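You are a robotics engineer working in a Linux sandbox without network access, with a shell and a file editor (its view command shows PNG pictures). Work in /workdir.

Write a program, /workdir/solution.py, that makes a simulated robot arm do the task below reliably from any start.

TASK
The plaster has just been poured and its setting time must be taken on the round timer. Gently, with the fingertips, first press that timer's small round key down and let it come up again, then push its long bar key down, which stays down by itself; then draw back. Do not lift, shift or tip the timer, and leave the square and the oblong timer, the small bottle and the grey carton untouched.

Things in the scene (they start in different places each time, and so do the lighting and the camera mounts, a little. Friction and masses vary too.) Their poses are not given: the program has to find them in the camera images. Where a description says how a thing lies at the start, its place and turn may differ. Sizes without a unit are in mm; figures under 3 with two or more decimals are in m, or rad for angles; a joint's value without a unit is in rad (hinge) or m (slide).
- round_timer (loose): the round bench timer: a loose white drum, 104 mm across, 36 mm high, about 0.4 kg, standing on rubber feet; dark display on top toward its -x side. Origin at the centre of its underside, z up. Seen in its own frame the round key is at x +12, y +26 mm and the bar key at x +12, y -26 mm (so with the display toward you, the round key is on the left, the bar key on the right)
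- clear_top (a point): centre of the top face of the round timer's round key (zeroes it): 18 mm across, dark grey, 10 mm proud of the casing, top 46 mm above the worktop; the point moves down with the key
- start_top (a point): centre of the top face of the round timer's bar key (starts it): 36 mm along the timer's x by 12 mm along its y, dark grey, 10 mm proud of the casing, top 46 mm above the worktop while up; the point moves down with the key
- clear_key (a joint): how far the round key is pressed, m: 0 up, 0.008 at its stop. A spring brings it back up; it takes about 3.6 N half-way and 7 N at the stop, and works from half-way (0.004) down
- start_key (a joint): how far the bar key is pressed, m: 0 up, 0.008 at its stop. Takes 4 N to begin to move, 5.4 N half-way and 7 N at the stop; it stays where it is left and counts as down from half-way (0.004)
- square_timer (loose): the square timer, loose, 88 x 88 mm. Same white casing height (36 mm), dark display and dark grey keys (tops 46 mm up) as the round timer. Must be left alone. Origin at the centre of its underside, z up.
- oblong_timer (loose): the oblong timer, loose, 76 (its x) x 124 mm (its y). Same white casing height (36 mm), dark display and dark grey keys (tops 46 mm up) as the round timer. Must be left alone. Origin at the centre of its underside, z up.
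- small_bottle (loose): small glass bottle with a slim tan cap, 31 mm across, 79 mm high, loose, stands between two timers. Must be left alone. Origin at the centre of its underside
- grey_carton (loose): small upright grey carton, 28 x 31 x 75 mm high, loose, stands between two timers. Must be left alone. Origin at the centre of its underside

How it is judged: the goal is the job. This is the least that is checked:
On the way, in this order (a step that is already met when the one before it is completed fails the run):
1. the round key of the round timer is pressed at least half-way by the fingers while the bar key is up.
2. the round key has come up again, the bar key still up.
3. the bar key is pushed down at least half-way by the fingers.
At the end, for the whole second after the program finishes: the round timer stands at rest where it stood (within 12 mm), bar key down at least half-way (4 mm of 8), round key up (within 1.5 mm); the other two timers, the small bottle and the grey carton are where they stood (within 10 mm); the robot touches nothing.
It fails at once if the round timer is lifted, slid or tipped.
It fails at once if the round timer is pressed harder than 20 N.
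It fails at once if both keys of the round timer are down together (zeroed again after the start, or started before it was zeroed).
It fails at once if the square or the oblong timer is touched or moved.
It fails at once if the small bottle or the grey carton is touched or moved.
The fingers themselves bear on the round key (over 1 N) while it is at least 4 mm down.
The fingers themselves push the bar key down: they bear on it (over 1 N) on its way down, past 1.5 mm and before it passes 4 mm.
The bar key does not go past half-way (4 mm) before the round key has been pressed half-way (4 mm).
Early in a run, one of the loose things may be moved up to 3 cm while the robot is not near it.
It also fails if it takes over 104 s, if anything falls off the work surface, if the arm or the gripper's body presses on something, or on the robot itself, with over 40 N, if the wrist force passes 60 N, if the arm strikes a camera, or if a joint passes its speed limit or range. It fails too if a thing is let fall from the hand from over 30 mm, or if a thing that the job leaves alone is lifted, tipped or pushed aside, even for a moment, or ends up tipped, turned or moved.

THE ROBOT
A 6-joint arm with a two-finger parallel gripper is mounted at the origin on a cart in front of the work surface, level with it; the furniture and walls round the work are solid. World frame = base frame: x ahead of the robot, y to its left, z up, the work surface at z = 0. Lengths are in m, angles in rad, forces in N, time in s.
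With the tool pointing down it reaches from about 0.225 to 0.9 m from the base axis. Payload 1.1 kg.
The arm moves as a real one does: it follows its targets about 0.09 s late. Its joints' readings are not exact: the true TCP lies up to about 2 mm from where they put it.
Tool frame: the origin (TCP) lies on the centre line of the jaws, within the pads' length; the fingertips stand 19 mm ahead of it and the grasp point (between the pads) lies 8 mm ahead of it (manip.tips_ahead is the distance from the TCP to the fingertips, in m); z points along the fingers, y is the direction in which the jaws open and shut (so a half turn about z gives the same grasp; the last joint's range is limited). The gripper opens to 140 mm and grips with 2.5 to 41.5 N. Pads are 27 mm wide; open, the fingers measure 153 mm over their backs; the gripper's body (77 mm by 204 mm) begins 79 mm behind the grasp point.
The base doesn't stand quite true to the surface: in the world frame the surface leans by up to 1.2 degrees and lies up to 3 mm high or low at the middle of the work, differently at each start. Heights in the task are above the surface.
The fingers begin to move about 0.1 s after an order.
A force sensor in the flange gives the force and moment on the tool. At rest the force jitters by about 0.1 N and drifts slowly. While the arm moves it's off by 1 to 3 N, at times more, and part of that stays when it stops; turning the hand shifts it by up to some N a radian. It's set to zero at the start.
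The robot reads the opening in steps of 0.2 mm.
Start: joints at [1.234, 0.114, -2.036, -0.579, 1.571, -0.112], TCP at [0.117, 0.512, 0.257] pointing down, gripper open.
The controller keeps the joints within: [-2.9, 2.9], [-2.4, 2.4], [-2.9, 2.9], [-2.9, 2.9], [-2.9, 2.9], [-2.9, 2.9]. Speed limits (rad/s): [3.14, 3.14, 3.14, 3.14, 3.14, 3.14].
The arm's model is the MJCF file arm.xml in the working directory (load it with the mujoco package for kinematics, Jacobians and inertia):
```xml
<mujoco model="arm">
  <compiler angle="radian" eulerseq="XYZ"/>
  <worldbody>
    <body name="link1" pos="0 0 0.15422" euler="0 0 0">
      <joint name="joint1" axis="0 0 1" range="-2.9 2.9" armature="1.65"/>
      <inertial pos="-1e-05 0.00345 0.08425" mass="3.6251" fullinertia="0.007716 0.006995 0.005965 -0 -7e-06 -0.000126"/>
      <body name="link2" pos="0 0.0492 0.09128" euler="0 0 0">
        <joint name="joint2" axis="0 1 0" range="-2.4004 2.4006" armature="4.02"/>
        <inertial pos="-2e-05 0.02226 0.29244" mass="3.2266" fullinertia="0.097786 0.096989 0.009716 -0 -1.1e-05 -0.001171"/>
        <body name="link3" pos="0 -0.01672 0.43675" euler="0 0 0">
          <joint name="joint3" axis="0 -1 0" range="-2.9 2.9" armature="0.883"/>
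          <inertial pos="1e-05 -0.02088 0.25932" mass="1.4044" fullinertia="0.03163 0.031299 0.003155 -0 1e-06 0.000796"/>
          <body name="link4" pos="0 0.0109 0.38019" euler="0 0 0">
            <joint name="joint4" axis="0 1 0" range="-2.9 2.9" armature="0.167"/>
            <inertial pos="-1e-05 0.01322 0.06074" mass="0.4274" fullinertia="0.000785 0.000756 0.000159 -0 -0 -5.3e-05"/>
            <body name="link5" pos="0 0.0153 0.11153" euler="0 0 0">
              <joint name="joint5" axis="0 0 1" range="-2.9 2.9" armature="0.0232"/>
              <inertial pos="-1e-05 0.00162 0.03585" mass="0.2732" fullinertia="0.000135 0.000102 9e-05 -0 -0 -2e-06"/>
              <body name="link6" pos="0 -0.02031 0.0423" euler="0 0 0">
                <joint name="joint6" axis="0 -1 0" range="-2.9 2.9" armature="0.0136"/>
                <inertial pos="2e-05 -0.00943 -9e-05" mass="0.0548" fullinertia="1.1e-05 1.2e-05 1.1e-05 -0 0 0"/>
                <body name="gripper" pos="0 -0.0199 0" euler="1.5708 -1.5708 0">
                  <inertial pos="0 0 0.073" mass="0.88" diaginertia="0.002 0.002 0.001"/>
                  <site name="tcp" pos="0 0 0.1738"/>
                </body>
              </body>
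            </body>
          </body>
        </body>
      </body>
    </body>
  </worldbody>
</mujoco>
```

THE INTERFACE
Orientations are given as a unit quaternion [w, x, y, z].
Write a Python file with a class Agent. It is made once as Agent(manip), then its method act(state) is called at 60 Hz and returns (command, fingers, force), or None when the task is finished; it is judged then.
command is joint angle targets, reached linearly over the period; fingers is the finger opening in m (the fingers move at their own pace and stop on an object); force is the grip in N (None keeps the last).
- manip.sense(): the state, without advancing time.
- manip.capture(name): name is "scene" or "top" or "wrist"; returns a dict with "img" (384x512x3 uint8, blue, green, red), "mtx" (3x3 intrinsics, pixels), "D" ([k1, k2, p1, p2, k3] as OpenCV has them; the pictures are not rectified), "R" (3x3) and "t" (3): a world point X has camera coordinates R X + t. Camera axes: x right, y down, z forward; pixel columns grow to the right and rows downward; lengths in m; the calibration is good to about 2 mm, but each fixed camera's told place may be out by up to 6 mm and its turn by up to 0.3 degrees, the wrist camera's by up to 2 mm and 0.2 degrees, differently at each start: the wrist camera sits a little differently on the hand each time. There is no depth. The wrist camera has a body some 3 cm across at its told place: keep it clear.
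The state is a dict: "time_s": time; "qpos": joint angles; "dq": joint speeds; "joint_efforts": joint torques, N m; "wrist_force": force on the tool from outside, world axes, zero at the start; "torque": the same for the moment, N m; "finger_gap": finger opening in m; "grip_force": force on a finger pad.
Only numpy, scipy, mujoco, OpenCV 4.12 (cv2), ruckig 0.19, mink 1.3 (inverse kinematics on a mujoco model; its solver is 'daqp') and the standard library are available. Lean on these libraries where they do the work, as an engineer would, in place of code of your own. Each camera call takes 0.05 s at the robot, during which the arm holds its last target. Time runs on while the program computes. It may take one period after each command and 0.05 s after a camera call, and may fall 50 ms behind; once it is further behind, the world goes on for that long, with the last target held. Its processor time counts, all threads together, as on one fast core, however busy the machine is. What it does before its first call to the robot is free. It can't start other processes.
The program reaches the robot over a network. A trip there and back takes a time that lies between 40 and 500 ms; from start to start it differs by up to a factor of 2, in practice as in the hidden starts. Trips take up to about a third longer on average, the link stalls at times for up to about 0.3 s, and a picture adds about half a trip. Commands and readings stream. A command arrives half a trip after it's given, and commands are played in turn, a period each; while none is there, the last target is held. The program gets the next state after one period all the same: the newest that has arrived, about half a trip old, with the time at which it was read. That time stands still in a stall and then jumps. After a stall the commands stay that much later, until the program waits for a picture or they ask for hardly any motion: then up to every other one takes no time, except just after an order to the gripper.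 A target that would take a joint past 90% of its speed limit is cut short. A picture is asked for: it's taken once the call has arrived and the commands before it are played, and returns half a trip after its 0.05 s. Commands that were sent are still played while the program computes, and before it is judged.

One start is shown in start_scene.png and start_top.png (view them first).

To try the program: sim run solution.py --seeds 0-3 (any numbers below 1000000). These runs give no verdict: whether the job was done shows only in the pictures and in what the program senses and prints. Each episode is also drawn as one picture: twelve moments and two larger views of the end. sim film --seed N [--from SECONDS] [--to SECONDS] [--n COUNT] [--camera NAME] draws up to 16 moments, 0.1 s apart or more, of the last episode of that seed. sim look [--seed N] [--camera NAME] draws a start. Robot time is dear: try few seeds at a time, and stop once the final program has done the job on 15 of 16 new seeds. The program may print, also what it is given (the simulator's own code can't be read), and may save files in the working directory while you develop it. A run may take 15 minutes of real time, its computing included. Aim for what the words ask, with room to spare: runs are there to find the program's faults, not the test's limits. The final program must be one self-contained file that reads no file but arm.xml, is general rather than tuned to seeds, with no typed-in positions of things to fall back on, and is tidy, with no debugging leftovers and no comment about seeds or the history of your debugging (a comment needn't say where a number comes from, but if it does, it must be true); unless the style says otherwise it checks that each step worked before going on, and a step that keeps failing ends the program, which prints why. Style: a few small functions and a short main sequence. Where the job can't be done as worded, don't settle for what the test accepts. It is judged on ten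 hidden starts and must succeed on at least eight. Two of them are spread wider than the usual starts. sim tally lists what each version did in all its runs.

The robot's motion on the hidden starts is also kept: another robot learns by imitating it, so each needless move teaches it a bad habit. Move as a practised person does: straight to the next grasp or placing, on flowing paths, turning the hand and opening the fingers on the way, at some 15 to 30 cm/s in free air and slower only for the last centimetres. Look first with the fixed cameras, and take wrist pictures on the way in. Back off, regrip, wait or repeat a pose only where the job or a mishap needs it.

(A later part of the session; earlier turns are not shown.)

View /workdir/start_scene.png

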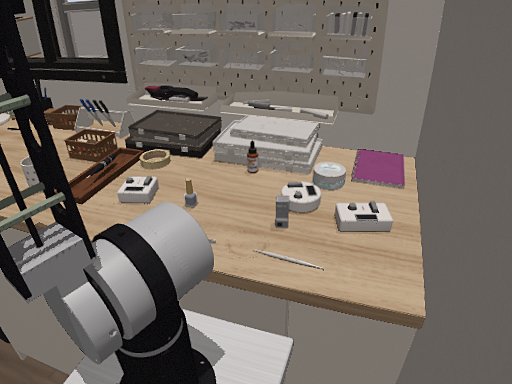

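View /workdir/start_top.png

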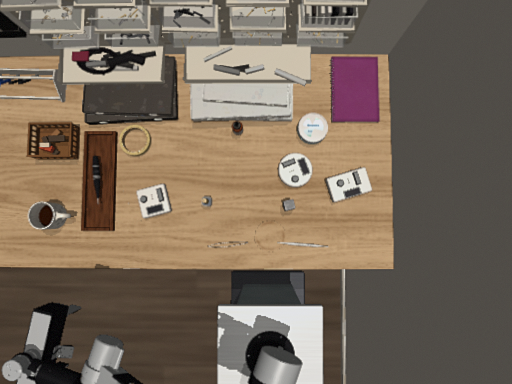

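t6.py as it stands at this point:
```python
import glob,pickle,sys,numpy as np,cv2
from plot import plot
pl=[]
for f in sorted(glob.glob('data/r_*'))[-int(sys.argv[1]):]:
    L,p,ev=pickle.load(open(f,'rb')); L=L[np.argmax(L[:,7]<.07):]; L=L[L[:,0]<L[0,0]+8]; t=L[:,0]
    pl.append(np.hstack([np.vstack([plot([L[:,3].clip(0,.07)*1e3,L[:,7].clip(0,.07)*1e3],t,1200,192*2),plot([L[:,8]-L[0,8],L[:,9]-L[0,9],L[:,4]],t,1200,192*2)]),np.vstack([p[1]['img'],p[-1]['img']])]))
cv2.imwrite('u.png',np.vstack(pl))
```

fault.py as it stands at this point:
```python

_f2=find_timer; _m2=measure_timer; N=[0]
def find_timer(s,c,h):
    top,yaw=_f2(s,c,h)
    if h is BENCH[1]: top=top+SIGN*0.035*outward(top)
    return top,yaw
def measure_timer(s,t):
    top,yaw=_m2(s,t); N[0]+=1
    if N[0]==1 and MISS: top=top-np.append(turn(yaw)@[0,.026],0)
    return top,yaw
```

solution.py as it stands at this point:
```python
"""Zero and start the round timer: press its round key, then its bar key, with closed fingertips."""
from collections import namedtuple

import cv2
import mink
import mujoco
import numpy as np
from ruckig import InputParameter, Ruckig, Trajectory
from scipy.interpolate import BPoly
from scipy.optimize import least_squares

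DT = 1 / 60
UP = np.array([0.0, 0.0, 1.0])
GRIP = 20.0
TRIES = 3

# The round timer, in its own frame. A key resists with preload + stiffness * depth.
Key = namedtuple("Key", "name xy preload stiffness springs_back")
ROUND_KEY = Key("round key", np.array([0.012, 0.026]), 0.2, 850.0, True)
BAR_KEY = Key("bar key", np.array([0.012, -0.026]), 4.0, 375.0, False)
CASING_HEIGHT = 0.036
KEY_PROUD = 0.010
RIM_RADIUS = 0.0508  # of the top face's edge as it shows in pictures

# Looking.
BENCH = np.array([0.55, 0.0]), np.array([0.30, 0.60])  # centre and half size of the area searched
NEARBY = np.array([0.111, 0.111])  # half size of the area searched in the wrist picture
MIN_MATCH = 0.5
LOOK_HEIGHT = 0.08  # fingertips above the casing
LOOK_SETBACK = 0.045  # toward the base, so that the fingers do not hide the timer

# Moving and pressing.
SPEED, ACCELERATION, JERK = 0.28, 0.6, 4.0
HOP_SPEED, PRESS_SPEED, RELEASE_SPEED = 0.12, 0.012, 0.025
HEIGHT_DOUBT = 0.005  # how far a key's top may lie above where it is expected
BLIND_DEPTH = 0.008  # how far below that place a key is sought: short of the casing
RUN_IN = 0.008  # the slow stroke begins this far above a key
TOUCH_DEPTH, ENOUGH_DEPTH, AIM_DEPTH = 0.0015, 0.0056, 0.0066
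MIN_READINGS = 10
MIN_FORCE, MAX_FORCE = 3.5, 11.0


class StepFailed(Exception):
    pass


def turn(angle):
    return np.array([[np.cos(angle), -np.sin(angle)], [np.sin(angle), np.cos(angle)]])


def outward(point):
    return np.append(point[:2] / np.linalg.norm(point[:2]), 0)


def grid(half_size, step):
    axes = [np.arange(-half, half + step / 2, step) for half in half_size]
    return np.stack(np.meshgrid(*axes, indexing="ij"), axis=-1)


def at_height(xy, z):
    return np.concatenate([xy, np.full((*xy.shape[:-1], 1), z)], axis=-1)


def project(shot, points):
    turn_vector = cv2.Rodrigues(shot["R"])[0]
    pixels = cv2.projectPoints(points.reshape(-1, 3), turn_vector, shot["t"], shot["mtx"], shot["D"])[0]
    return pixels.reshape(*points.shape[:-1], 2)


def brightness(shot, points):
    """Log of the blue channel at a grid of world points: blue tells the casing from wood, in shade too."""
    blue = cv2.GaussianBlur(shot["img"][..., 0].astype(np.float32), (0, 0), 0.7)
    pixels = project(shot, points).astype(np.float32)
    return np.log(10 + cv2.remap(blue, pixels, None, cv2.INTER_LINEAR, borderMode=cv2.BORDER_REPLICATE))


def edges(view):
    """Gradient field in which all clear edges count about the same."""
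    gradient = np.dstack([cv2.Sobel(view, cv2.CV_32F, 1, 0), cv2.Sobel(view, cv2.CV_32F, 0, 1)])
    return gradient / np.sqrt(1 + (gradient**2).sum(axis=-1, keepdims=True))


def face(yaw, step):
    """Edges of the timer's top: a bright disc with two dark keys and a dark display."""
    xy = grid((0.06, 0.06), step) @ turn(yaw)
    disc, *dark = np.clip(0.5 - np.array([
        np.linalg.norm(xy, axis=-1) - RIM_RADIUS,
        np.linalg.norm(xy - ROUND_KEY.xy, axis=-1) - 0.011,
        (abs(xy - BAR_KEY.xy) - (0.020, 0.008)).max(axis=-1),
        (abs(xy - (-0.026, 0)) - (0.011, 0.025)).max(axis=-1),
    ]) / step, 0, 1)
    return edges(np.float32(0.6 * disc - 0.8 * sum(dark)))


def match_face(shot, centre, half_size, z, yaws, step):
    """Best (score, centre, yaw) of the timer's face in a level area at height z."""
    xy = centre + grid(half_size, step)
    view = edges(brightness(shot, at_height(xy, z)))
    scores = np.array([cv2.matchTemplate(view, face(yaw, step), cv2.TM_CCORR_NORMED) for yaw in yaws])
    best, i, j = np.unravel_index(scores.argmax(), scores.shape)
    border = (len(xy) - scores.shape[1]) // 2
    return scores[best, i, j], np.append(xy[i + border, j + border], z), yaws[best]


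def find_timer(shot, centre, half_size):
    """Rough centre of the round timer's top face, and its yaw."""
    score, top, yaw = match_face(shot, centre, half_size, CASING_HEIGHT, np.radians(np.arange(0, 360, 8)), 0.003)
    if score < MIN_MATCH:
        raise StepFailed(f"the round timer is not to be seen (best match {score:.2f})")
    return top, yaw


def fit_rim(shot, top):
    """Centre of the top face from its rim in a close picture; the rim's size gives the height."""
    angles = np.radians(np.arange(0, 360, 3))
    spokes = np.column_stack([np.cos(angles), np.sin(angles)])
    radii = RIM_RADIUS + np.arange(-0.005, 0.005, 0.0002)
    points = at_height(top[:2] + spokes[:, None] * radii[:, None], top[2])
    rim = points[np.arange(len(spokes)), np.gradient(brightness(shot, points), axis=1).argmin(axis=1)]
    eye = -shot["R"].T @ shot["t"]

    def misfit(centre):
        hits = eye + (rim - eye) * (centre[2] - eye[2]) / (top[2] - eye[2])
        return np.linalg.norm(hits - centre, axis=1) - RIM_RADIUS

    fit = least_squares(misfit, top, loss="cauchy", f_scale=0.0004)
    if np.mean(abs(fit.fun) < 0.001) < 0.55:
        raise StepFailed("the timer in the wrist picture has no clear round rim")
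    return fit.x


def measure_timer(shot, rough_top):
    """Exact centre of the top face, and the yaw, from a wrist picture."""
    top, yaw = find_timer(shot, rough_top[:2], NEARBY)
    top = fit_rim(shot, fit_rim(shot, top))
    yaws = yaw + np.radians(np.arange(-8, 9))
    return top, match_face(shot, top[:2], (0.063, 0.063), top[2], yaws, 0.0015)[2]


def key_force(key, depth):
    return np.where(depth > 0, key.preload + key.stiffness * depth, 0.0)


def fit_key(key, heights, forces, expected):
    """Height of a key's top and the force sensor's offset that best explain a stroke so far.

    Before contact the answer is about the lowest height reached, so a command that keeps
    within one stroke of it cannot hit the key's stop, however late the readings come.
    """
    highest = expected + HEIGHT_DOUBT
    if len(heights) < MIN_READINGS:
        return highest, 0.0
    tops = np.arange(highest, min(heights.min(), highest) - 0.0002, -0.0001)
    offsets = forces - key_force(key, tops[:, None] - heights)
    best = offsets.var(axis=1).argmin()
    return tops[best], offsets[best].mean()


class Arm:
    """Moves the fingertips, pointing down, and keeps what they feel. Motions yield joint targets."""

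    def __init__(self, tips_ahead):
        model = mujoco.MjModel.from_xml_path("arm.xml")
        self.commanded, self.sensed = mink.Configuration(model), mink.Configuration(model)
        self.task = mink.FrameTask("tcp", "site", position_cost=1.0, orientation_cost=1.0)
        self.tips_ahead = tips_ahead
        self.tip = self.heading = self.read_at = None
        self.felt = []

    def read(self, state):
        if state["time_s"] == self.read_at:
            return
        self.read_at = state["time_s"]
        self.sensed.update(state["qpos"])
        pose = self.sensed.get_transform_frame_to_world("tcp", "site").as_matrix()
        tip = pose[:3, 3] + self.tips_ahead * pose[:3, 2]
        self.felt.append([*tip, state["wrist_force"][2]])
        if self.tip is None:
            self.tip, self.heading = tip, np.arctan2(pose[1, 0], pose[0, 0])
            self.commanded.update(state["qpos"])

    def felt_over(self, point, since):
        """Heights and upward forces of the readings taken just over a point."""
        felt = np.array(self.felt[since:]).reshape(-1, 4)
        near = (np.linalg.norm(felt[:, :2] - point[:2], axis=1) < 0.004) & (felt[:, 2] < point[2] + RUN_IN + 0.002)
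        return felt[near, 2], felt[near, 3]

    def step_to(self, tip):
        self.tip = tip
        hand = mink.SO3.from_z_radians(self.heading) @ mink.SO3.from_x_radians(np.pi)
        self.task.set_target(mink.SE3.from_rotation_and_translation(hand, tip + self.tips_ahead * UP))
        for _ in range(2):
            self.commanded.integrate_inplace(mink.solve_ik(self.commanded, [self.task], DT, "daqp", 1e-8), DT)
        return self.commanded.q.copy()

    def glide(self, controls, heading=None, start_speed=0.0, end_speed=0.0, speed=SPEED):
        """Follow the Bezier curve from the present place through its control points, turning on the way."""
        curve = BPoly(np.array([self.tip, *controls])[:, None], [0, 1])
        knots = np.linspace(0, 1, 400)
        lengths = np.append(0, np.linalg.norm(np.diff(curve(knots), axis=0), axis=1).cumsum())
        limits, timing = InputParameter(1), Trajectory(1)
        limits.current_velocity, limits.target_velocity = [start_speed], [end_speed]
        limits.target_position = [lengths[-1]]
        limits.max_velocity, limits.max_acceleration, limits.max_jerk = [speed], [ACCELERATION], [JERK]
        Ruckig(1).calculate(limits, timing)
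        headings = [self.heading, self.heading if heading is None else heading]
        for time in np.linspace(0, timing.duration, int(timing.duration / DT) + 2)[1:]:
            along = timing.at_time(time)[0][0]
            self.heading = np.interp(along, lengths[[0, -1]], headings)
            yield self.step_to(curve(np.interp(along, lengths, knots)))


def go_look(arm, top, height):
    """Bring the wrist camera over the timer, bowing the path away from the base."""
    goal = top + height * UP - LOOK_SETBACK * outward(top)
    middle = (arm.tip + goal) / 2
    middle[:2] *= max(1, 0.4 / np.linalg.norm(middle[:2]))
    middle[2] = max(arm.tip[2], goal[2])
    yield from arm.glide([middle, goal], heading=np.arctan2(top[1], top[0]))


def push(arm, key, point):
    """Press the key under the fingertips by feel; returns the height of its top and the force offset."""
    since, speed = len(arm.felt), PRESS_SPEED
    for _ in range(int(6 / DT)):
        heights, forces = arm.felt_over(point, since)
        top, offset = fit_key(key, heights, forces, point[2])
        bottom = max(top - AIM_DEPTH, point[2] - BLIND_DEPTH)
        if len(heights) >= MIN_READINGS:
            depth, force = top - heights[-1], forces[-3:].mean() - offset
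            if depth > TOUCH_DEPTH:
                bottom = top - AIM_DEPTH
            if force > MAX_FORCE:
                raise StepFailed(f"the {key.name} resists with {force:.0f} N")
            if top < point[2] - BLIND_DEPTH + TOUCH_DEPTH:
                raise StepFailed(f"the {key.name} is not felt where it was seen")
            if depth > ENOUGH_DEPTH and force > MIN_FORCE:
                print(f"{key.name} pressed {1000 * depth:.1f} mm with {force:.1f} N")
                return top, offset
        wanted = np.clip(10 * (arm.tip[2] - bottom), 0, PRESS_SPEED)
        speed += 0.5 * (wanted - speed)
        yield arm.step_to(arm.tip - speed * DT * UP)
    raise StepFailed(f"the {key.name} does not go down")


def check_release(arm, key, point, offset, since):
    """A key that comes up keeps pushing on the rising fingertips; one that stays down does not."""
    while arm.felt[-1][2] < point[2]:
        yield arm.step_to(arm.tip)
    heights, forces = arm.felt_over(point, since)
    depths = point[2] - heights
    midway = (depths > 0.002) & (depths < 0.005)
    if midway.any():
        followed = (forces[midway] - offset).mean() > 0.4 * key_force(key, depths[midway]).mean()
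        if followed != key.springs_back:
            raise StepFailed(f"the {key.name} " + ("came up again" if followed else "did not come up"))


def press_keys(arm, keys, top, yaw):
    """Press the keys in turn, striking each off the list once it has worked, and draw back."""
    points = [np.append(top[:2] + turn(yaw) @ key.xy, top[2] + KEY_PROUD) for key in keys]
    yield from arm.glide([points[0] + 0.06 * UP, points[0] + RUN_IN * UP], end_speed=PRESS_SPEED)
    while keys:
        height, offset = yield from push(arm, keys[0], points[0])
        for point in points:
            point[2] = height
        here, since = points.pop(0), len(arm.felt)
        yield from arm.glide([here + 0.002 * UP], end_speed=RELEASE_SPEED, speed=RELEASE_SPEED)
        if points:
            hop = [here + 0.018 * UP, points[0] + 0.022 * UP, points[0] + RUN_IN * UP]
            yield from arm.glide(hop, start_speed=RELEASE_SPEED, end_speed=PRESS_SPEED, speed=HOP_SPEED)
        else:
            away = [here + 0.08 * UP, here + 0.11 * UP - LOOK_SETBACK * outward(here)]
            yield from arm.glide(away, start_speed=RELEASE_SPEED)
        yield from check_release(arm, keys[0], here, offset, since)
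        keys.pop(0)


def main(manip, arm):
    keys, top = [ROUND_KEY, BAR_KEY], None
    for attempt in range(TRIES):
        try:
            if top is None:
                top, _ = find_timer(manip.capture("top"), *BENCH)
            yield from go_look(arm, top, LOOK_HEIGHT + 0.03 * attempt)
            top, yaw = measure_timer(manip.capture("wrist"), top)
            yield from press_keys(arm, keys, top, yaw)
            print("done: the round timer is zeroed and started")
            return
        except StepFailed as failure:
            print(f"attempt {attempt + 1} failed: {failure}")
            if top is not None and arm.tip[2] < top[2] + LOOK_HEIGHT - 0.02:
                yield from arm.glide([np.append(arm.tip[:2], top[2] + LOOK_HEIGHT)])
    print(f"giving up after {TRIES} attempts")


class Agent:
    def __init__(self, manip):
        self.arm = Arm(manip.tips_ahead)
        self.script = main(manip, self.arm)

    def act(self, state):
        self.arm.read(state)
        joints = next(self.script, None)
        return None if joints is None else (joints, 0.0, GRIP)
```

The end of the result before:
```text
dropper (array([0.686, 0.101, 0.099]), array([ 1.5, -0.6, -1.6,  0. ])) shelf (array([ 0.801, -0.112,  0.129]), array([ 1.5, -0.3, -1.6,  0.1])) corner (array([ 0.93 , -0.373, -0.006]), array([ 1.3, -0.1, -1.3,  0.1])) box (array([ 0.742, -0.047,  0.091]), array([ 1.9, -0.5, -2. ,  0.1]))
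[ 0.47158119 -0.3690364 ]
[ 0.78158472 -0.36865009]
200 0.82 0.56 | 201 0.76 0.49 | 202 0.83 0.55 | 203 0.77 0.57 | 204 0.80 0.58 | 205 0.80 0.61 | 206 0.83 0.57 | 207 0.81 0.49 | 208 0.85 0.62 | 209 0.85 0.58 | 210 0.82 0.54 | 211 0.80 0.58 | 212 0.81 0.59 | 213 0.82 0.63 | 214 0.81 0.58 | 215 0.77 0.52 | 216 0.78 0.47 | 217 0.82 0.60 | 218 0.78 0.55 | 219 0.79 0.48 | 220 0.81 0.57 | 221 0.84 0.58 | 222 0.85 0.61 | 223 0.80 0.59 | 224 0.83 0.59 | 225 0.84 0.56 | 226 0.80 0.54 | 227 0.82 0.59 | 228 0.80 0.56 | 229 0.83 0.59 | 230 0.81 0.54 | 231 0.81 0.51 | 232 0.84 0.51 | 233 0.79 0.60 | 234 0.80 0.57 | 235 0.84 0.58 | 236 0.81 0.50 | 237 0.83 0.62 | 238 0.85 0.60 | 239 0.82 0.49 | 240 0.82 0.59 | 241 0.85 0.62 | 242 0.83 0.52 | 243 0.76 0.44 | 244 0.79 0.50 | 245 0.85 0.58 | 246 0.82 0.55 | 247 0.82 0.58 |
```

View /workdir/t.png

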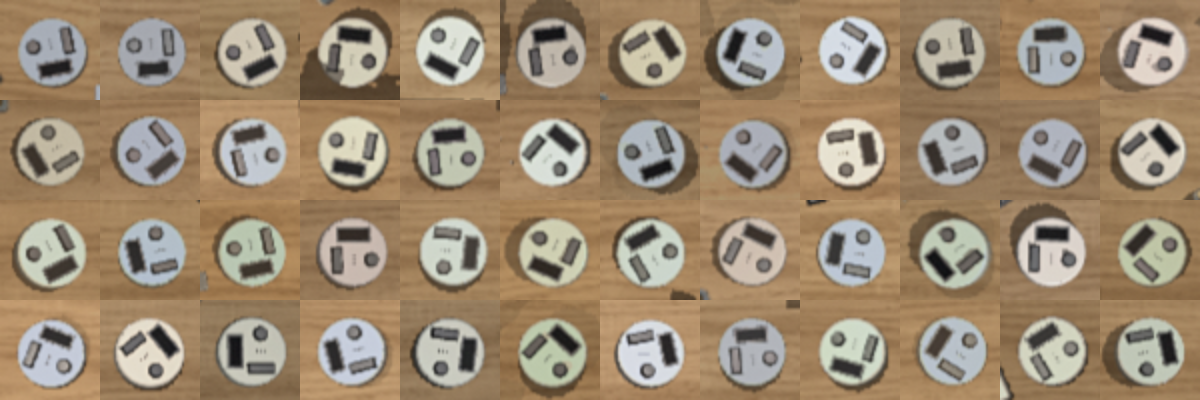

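```bash
cd /workdir; python3 - <<'E'
s=open('solution.py').read()
def rep(a,b):
    global s
    assert a in s,a
    s=s.replace(a,b)
rep("""LOOK_HEIGHT = 0.08  # fingertips above the casing
LOOK_SETBACK = 0.045  # toward the base, so that the fingers do not hide the timer

# Moving and pressing.
""","""LOOK_HEIGHT = 0.09  # fingertips above the casing
LOOK_OFFSET = np.array([-0.02, -0.015, 0.0])  # fingers off the timer's middle, to hide little of it

# Moving and pressing.
HEADING = np.pi / 2  # the hand's long side runs along the wall on the right, its camera faces away from it
DRAW_BACK = np.array([-0.05, 0.0, 0.11])
""")
rep("goal = top + height * UP - LOOK_SETBACK * outward(top)","goal = top + height * UP + LOOK_OFFSET")
rep("heading=np.arctan2(top[1], top[0]))","heading=HEADING)")
rep("""            away = [here + 0.08 * UP, here + 0.11 * UP - LOOK_SETBACK * outward(here)]
            yield from arm.glide(away, start_speed=RELEASE_SPEED)
""","""            yield from arm.glide([here + 0.08 * UP, here + DRAW_BACK], start_speed=RELEASE_SPEED)
""")
rep('''def outward(point):
    return np.append(point[:2] / np.linalg.norm(point[:2]), 0)


''','')
rep("MIN_MATCH = 0.5","MIN_MATCH = 0.45")
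rep("int(6 / DT)","int(5 / DT)")
open('solution.py','w').write(s)
E
cat solution.py wrap.py > dev.py; sim run dev.py --seeds 100,107,214,224; python3 t6.py 4; python3 -c "
import cv2;cv2.imwrite('u.png',cv2.resize(cv2.imread('u.png'),None,fx=.6,fy=.6,interpolation=cv2.INTER_AREA))"
```

View /workdir/u.png

```text
seed 100: ran (14.72 s, 0.3 s of it while the program computed)
  peaks (forces smoothed over 0.04 s; joint_speed as a share of its limit): {'wrist_N': 7.29, 'joint_speed': 0.27}
  printed:
       rough [ 0.52  -0.264  0.036] 184
       rough [ 0.52  -0.258  0.036] 184
       fine [ 0.5204 -0.2572  0.0331] 182
    round key pressed 5.6 mm with 4.9 N
       height error mm 1.00 offset 0.56
    bar key pressed 5.7 mm with 6.2 N
       height error mm 0.20 offset 0.48
    done: the round timer is zeroed and started
seed 107: ran (14.25 s, 0.36 s of it while the program computed)
  peaks (forces smoothed over 0.04 s; joint_speed as a share of its limit): {'wrist_N': 7.47, 'joint_speed': 0.27}
  printed:
       rough [ 0.574 -0.297  0.036] 304
       rough [ 0.571 -0.291  0.036] 304
       fine [ 0.5715 -0.2912  0.0348] 301
    round key pressed 5.7 mm with 5.1 N
       height error mm 0.50 offset 0.38
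    bar key pressed 5.7 mm with 6.5 N
       height error mm 0.60 offset 0.13
    done: the round timer is zeroed and started
seed 214: ran (14.57 s, 0.32 s of it while the program computed)
  peaks (forces smoothed over 0.04 s; joint_speed as a share of its limit): {'wrist_N': 7.38, 'joint_speed': 0.27}
  printed:
       rough [ 0.58  -0.297  0.036] 192
       rough [ 0.583 -0.291  0.036] 192
       fine [ 0.5821 -0.2918  0.0307] 191
    round key pressed 5.7 mm with 4.7 N
       height error mm 1.00 offset 0.72
    bar key pressed 5.6 mm with 5.4 N
       height error mm 0.60 offset 0.47
    done: the round timer is zeroed and started
seed 224: ran (13.57 s, 0.31 s of it while the program computed)
  peaks (forces smoothed over 0.04 s; joint_speed as a share of its limit): {'wrist_N': 6.99, 'joint_speed': 0.29}
  printed:
       rough [ 0.397 -0.273  0.036] 24
       rough [ 0.403 -0.276  0.036] 24
       fine [ 0.4021 -0.2765  0.0364] 26
    round key pressed 5.6 mm with 4.5 N
       height error mm -0.20 offset 0.46
    bar key pressed 5.7 mm with 6.0 N
       height error mm -0.10 offset 0.20
    done: the round timer is zeroed and started
seed 100 drawn, picture: /workdir/pics/film_34_100.png
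seed 107 drawn, picture: /workdir/pics/film_34_107.png
seed 214 drawn, picture: /workdir/pics/film_34_214.png
seed 224 drawn, picture: /workdir/pics/film_34_224.png
4 run
```

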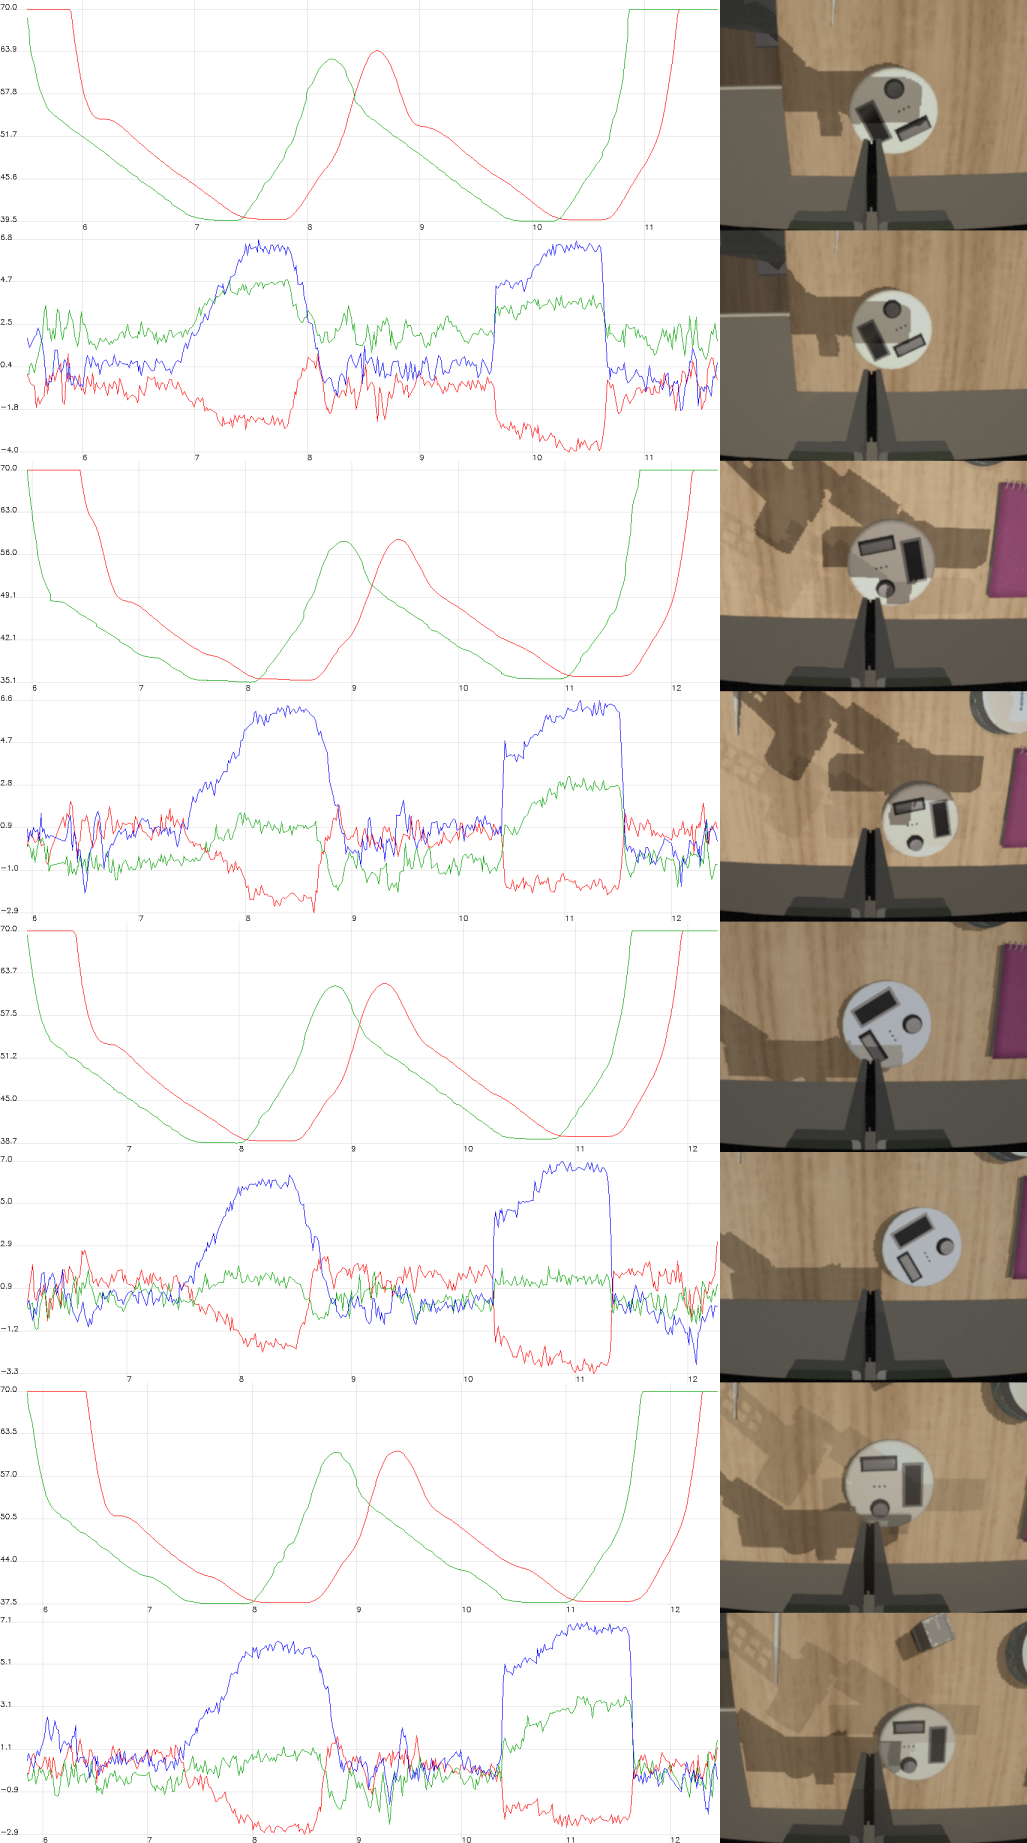

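```bash
cd /workdir; sed -i 's/SIGN\*0.035\*outward(top)/np.array(SHIFT)/' fault.py
(cat solution.py wrap.py fault.py; echo "SHIFT=[.015,.033,0];MISS=False") > dev_a.py; sim run dev_a.py --seeds 205,203 | grep -v drawn
cat > t9.py <<'E'
from solution import *
import glob,pickle
Y=np.radians(np.arange(0,360,8)); ims=[]
for f in sorted(glob.glob('data/r_*'))[-6:]:
    L,p,ev=pickle.load(open(f,'rb')); a=measure_timer(p[1],ev[0][1]); b=measure_timer(p[-1],a[0])
    print(match_face(p[1],a[0][:2],NEARBY,.036,Y,.003)[0],((b[0]-a[0])*1e3).round(1),np.degrees(b[1]-a[1]).round())
    im=p[1]['img'].copy()
    for n,pt,_ in ev: cv2.circle(im,tuple(int(v) for v in project(p[1],pt)),2,(0,0,255),-1)
    ims.append(im)
cv2.imwrite('t.png',np.vstack([np.hstack(ims[:3]),np.hstack(ims[3:])]))
E
python3 t9.py
```

View /workdir/t.png

```text
seed 205: ran (15.37 s, 0.36 s of it while the program computed)
  peaks (forces smoothed over 0.04 s; joint_speed as a share of its limit): {'wrist_N': 7.13, 'joint_speed': 0.26}
  printed:
       rough [ 0.493 -0.156  0.036] 184
       rough [ 0.49  -0.153  0.036] 184
       fine [ 0.4908 -0.1528  0.0357] 186
    round key pressed 5.6 mm with 4.4 N
       height error mm -1.00 offset 0.30
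    bar key pressed 5.7 mm with 6.1 N
       height error mm -0.40 offset 0.27
    done: the round timer is zeroed and started
seed 203: ran (12.06 s, 0.28 s of it while the program computed)
  peaks (forces smoothed over 0.04 s; joint_speed as a share of its limit): {'wrist_N': 6.84, 'joint_speed': 0.24}
  printed:
       rough [0.433 0.198 0.036] 176
       rough [0.436 0.192 0.036] 176
       fine [0.4345 0.1911 0.0341] 173
    round key pressed 5.6 mm with 4.7 N
       height error mm 1.40 offset -0.12
    bar key pressed 5.6 mm with 6.5 N
       height error mm -0.90 offset -0.16
    done: the round timer is zeroed and started
2 run
0.70130223 [-0.1  0.3  1.2] 0.0
0.6409252 [-0.5  0.2  0. ] -1.0
0.72423923 [-0.3  0.1  0.4] 1.0
0.68900317 [-0.9  0.7  0.6] 0.0
0.6582783 [-1.5  0.   0.8] 0.0
0.6670881 [-1.   0.   1.1] 0.0
```

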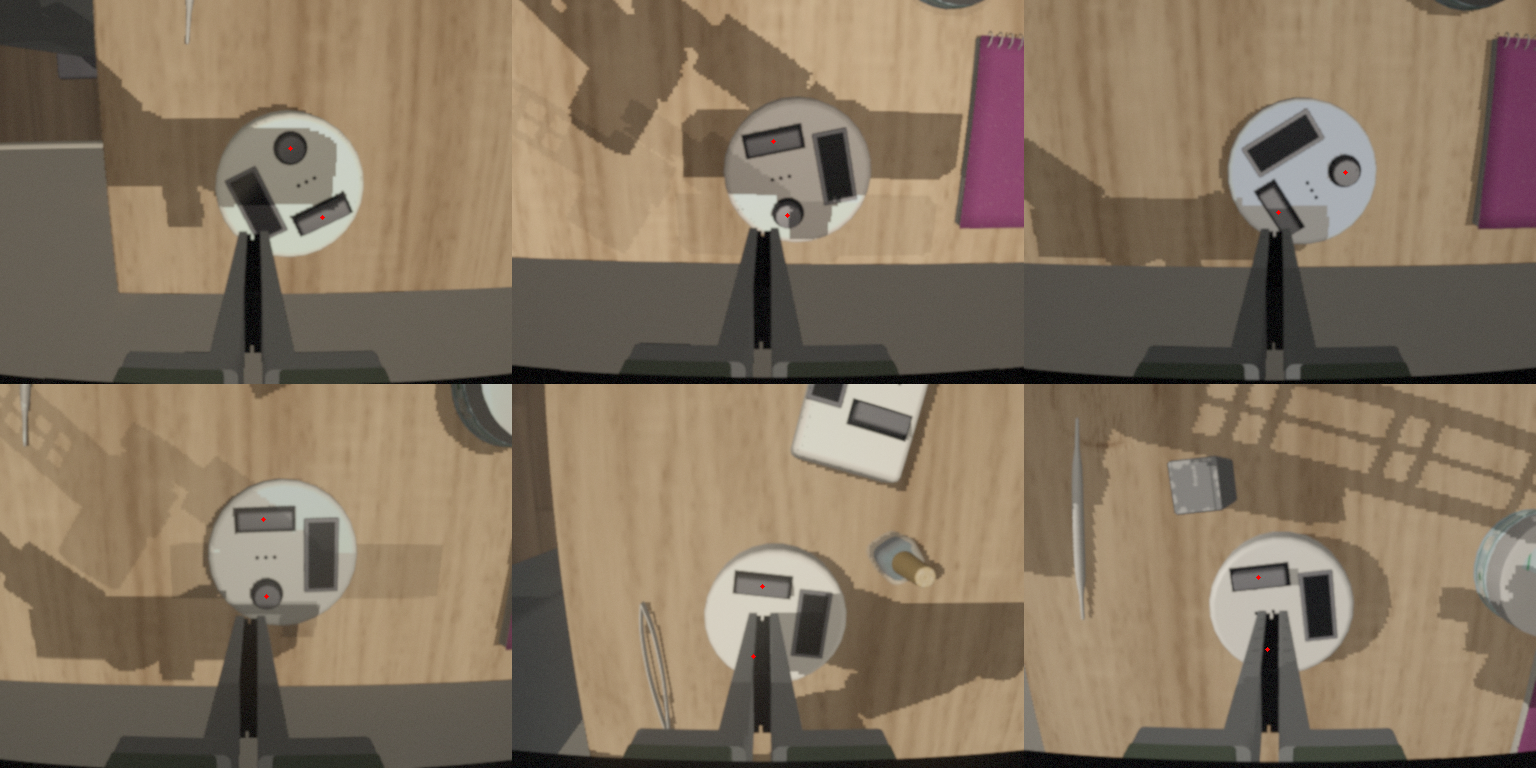

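```bash
cd /workdir; cat > t10.py <<'E'
from solution import *
import glob,pickle
o=[]
for f in sorted(glob.glob('data/r_*'))[:9]:
    L,p,ev=pickle.load(open(f,'rb')); top,yaw=measure_timer(p[1],ev[0][1]); c=project(p[1],top)
    for a in np.radians(np.arange(0,360,20)):
        s=dict(p[1]); s['img']=s['img'].copy()
        cv2.fillPoly(s['img'],[(c+np.array([[0,-14],[0,14],[130,34],[130,-34]])@turn(a).T).astype(np.int32)],(45,48,48))
        try: t,y=measure_timer(s,top); o.append([*(t-top)*1e3,np.degrees((y-yaw+np.pi)%(2*np.pi)-np.pi)])
        except StepFailed as e: print(e)
print(len(o),np.abs(o).max(0))
E
python3 t10.py
```

```text
162 [0.10462724 0.13018415 0.42201169 1.        ]
```

```bash
cd /workdir; sim run solution.py --seeds 300-307; sim run solution.py --seeds 308-315
```

```text
seed 300: ran (11.73 s, 0.29 s of it while the program computed)
  peaks (forces smoothed over 0.04 s; joint_speed as a share of its limit): {'wrist_N': 6.91, 'joint_speed': 0.23}
  printed:
    round key pressed 5.7 mm with 5.0 N
    bar key pressed 5.7 mm with 6.3 N
    done: the round timer is zeroed and started
seed 301: ran (14.11 s, 0.31 s of it while the program computed)
  peaks (forces smoothed over 0.04 s; joint_speed as a share of its limit): {'wrist_N': 7.1, 'joint_speed': 0.27}
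  printed:
    round key pressed 5.6 mm with 5.2 N
    bar key pressed 5.6 mm with 6.6 N
    done: the round timer is zeroed and started
seed 302: ran (13.17 s, 0.34 s of it while the program computed)
  peaks (forces smoothed over 0.04 s; joint_speed as a share of its limit): {'wrist_N': 6.73, 'joint_speed': 0.24}
  printed:
    round key pressed 5.6 mm with 4.7 N
    bar key pressed 5.7 mm with 6.1 N
    done: the round timer is zeroed and started
seed 303: ran (13.25 s, 0.33 s of it while the program computed)
  peaks (forces smoothed over 0.04 s; joint_speed as a share of its limit): {'wrist_N': 7.06, 'joint_speed': 0.27}
  printed:
    round key pressed 5.7 mm with 4.5 N
    bar key pressed 5.7 mm with 6.3 N
    done: the round timer is zeroed and started
seed 304: ran (12.97 s, 0.33 s of it while the program computed)
  peaks (forces smoothed over 0.04 s; joint_speed as a share of its limit): {'wrist_N': 6.83, 'joint_speed': 0.25}
  printed:
    round key pressed 5.9 mm with 5.1 N
    bar key pressed 5.7 mm with 5.7 N
    done: the round timer is zeroed and started
seed 305: ran (12.82 s, 0.28 s of it while the program computed)
  peaks (forces smoothed over 0.04 s; joint_speed as a share of its limit): {'wrist_N': 7.0, 'joint_speed': 0.24}
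  printed:
    round key pressed 5.6 mm with 4.6 N
    bar key pressed 5.7 mm with 6.4 N
    done: the round timer is zeroed and started
seed 306: ran (11.53 s, 0.28 s of it while the program computed)
  peaks (forces smoothed over 0.04 s; joint_speed as a share of its limit): {'wrist_N': 6.82, 'joint_speed': 0.24}
  printed:
    round key pressed 5.6 mm with 4.6 N
    bar key pressed 5.7 mm with 5.8 N
    done: the round timer is zeroed and started
seed 307: ran (13.09 s, 0.3 s of it while the program computed)
  peaks (forces smoothed over 0.04 s; joint_speed as a share of its limit): {'wrist_N': 7.59, 'joint_speed': 0.26}
  printed:
    round key pressed 5.7 mm with 4.8 N
    bar key pressed 5.6 mm with 5.5 N
    done: the round timer is zeroed and started
seed 300 drawn, picture: /workdir/pics/film_44_300.png
seed 301 drawn, picture: /workdir/pics/film_44_301.png
seed 302 drawn, picture: /workdir/pics/film_44_302.png
seed 303 drawn, picture: /workdir/pics/film_44_303.png
seed 304 drawn, picture: /workdir/pics/film_44_304.png
seed 305 drawn, picture: /workdir/pics/film_44_305.png
seed 306 drawn, picture: /workdir/pics/film_44_306.png
seed 307 drawn, picture: /workdir/pics/film_44_307.png
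8 run
seed 308: ran (12.36 s, 0.33 s of it while the program computed)
  peaks (forces smoothed over 0.04 s; joint_speed as a share of its limit): {'wrist_N': 7.25, 'joint_speed': 0.22}
  printed:
    round key pressed 5.7 mm with 5.0 N
    bar key pressed 5.6 mm with 5.8 N
    done: the round timer is zeroed and started
seed 309: ran (12.76 s, 0.37 s of it while the program computed)
  peaks (forces smoothed over 0.04 s; joint_speed as a share of its limit): {'wrist_N': 7.04, 'joint_speed': 0.25}
  printed:
    round key pressed 5.7 mm with 4.7 N
    bar key pressed 5.7 mm with 5.8 N
    done: the round timer is zeroed and started
seed 310: ran (11.85 s, 0.37 s of it while the program computed)
  peaks (forces smoothed over 0.04 s; joint_speed as a share of its limit): {'wrist_N': 7.07, 'joint_speed': 0.23}
  printed:
    round key pressed 5.6 mm with 4.7 N
    bar key pressed 5.6 mm with 6.3 N
    done: the round timer is zeroed and started
seed 311: ran (11.46 s, 0.37 s of it while the program computed)
  peaks (forces smoothed over 0.04 s; joint_speed as a share of its limit): {'wrist_N': 7.04, 'joint_speed': 0.23}
  printed:
    round key pressed 5.6 mm with 4.6 N
    bar key pressed 5.7 mm with 6.2 N
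    done: the round timer is zeroed and started
seed 312: ran (13.58 s, 0.26 s of it while the program computed)
  peaks (forces smoothed over 0.04 s; joint_speed as a share of its limit): {'wrist_N': 7.07, 'joint_speed': 0.27}
  printed:
    round key pressed 5.6 mm with 4.5 N
    bar key pressed 5.6 mm with 6.1 N
    done: the round timer is zeroed and started
seed 313: ran (13.08 s, 0.26 s of it while the program computed)
  peaks (forces smoothed over 0.04 s; joint_speed as a share of its limit): {'wrist_N': 7.38, 'joint_speed': 0.21}
  printed:
    round key pressed 5.7 mm with 4.5 N
    bar key pressed 5.6 mm with 5.8 N
    done: the round timer is zeroed and started
seed 314: ran (13.77 s, 0.34 s of it while the program computed)
  peaks (forces smoothed over 0.04 s; joint_speed as a share of its limit): {'wrist_N': 6.93, 'joint_speed': 0.27}
  printed:
    round key pressed 5.6 mm with 4.5 N
    bar key pressed 5.6 mm with 5.8 N
    done: the round timer is zeroed and started
seed 315: ran (12.52 s, 0.38 s of it while the program computed)
  peaks (forces smoothed over 0.04 s; joint_speed as a share of its limit): {'wrist_N': 7.07, 'joint_speed': 0.23}
  printed:
    round key pressed 5.6 mm with 4.8 N
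    bar key pressed 5.7 mm with 6.1 N
    done: the round timer is zeroed and started
seed 308 drawn, picture: /workdir/pics/film_52_308.png
seed 309 drawn, picture: /workdir/pics/film_52_309.png
seed 310 drawn, picture: /workdir/pics/film_52_310.png
seed 311 drawn, picture: /workdir/pics/film_52_311.png
seed 312 drawn, picture: /workdir/pics/film_52_312.png
seed 313 drawn, picture: /workdir/pics/film_52_313.png
seed 314 drawn, picture: /workdir/pics/film_52_314.png
seed 315 drawn, picture: /workdir/pics/film_52_315.png
8 run
```

```bash
cd /workdir; python3 - <<'E'
import cv2,glob,numpy as np,subprocess
ims=[]
for s in range(300,316):
    f=cv2.imread(glob.glob(f'pics/film_*_{s}.png')[0]); 
    st=subprocess.run(f'sim look --seed {s} --camera top',shell=True,capture_output=True,text=True).stdout.split()[-1]
    a=cv2.imread(st); b=cv2.resize(f[675:,600:],(512,384),interpolation=cv2.INTER_AREA); w=cv2.resize(f[675:,:600],(300,225),interpolation=cv2.INTER_AREA)
    ims.append(np.hstack([np.vstack([a[115:228,110:410],b[115:227,110:410]]),w]))
ims+= [ims[0]*0]*2
cv2.imwrite('t.png',np.vstack([np.hstack(ims[i:i+3]) for i in range(0,18,3)]))
E
sim film --seed 307 --from 4.5 --to 12 --n 16 --camera wrist; sim tally
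```

View /workdir/t.png

View /workdir/pics/film_44_307.png

```text
picture: /workdir/pics/part_0_307.png
version 1, probe.py: 6 runs, on seeds 0-5; peak wrist force 0 N, highest fall 0 mm, largest shift of a thing to be left alone 0 mm
version 2, probe2.py: 3 runs, on seeds 1,4-5; peak wrist force 1 N, highest fall 0 mm, largest shift of a thing to be left alone 0 mm
version 3, dev.py: 3 runs, on seeds 0-2; peak wrist force 7 N, highest fall 0 mm, largest shift of a thing to be left alone 0 mm
version 4, dev.py: 6 runs, on seeds 5-10; peak wrist force 7 N, highest fall 0 mm, largest shift of a thing to be left alone 0 mm
version 5, dev_a.py: 1 runs, on seeds 11; peak wrist force 7 N, highest fall 0 mm, largest shift of a thing to be left alone 0 mm
version 6, dev_b.py: 1 runs, on seeds 12; peak wrist force 7 N, highest fall 0 mm, largest shift of a thing to be left alone 0 mm
version 7, solution.py: 8 runs, on seeds 100-107; peak wrist force 37 N, highest fall 0 mm, largest shift of a thing to be left alone 0 mm
version 8, dev.py: 2 runs, on seeds 100,107; peak wrist force 37 N, highest fall 0 mm, largest shift of a thing to be left alone 0 mm
version 9, dev.py: 4 runs, on seeds 100,107,214,224; peak wrist force 8 N, highest fall 0 mm, largest shift of a thing to be left alone 0 mm
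version 10, dev_a.py: 2 runs, on seeds 203,205; peak wrist force 7 N, highest fall 0 mm, largest shift of a thing to be left alone 0 mm
version 11, solution.py as it stands: 16 runs, on seeds 300-315; peak wrist force 8 N, highest fall 0 mm, largest shift of a thing to be left alone 0 mm
```

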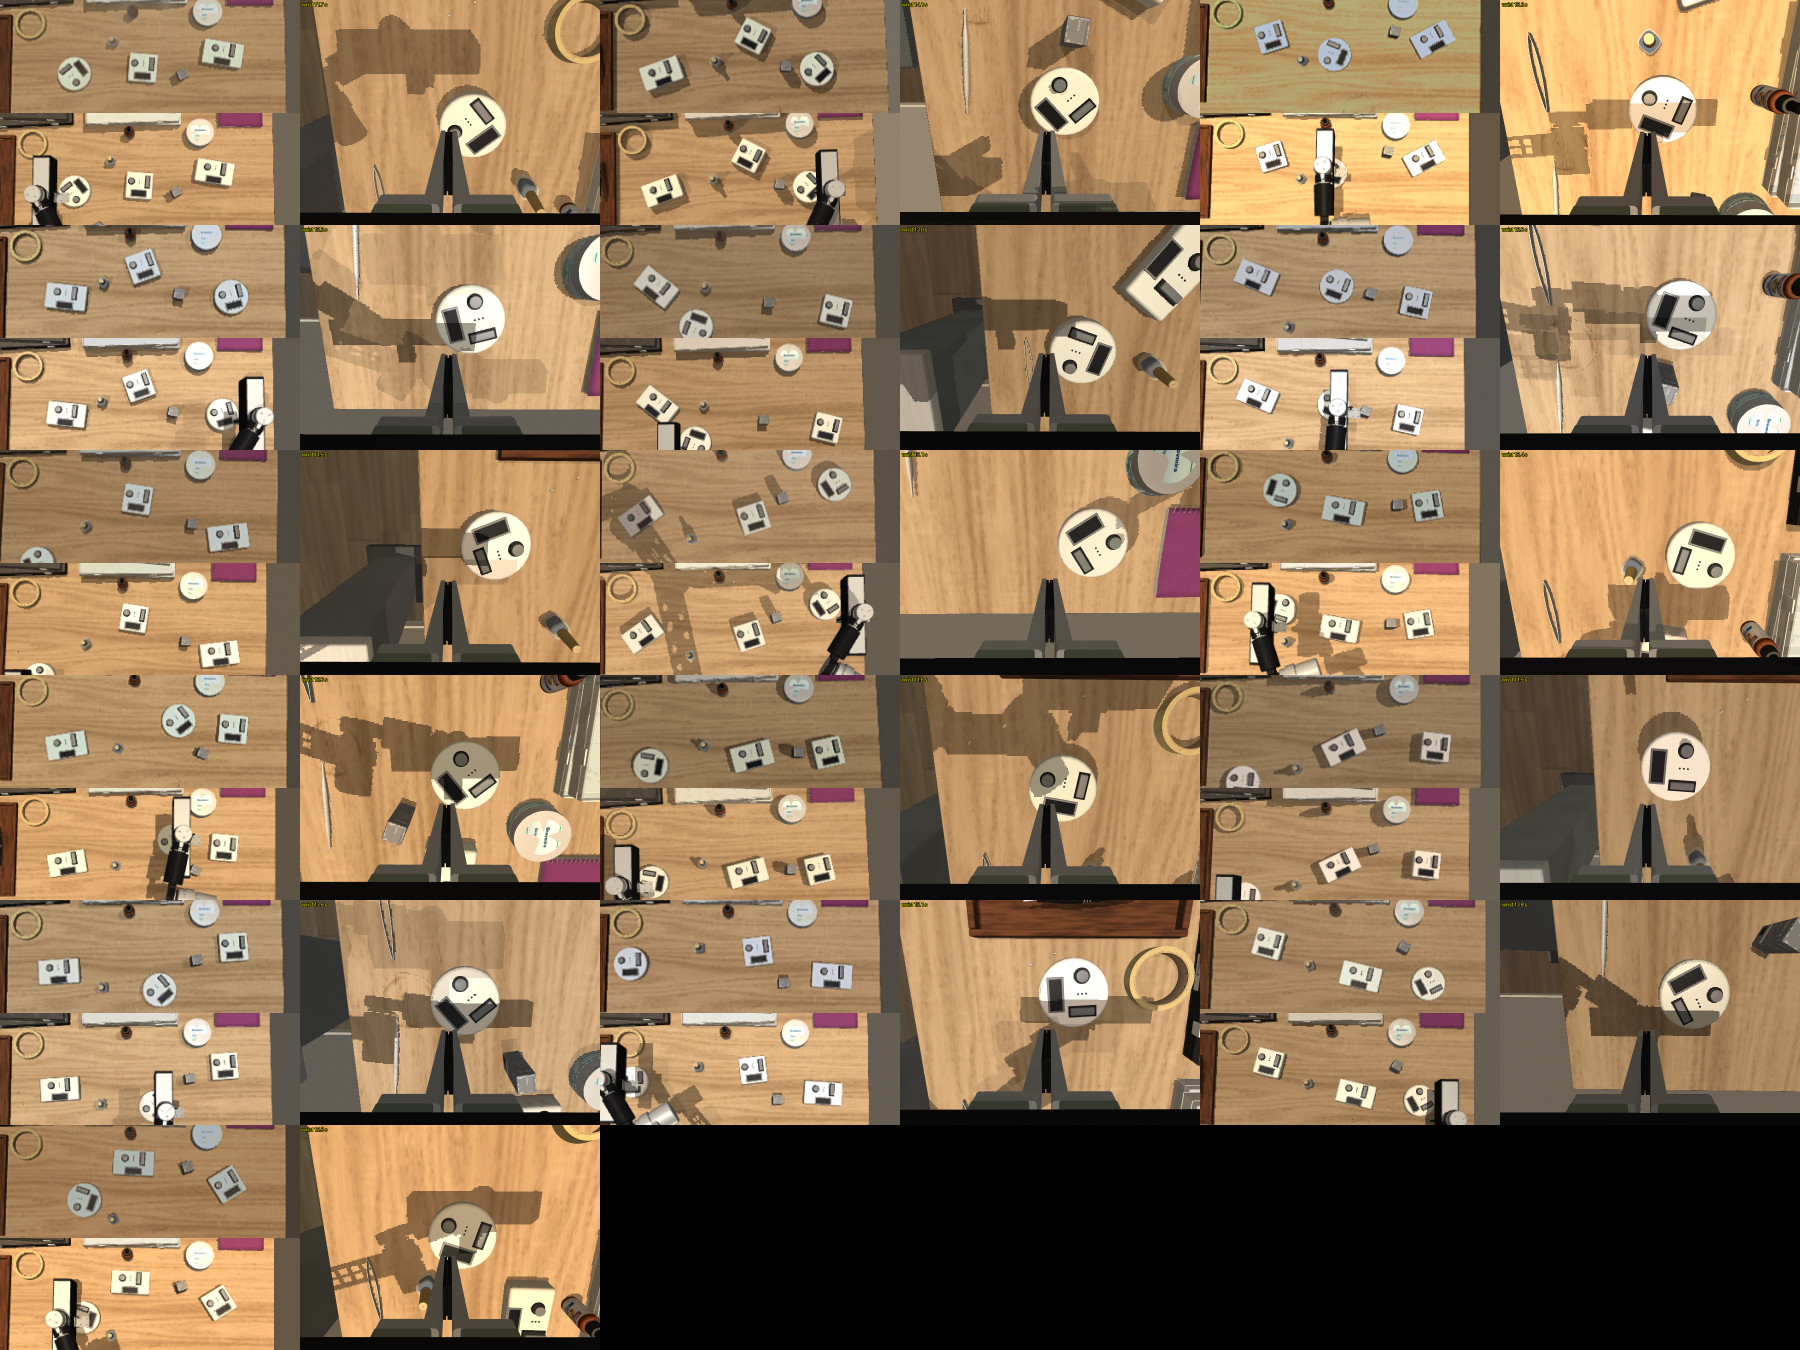

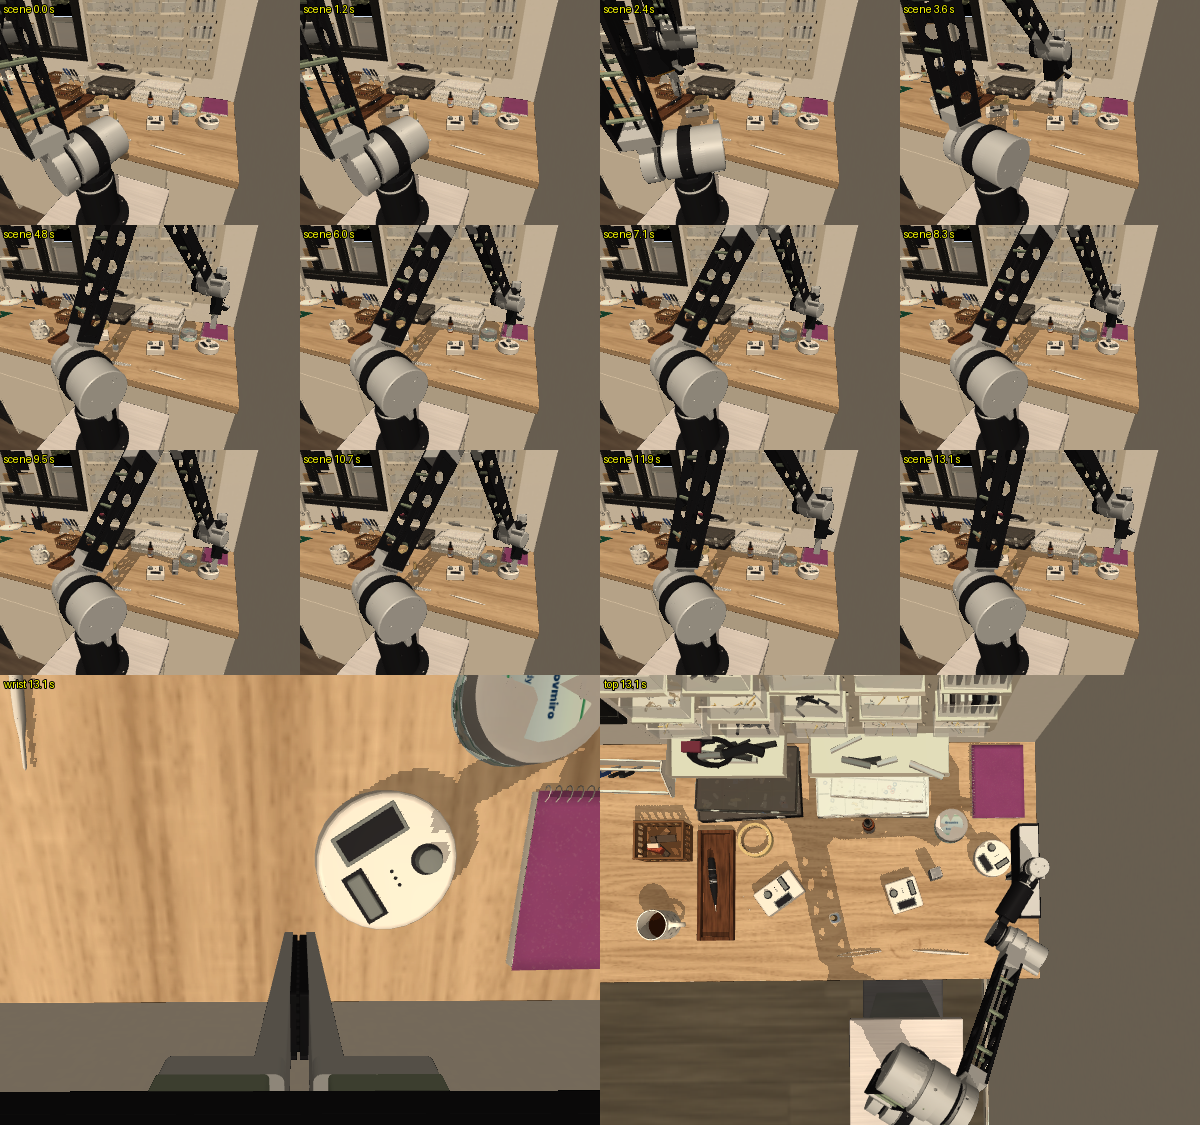

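```bash
cd /workdir; rm -rf t[0-9]*.py core.py probe*.py dev*.py wrap.py fault.py plot.py rect.py t.png u.png data __pycache__; ls; sim tally | tail -1
```

```text
arm.xml
pics
solution.py
start_scene.png
start_top.png
version 11, solution.py as it stands: 16 runs, on seeds 300-315; peak wrist force 8 N, highest fall 0 mm, largest shift of a thing to be left alone 0 mm
```

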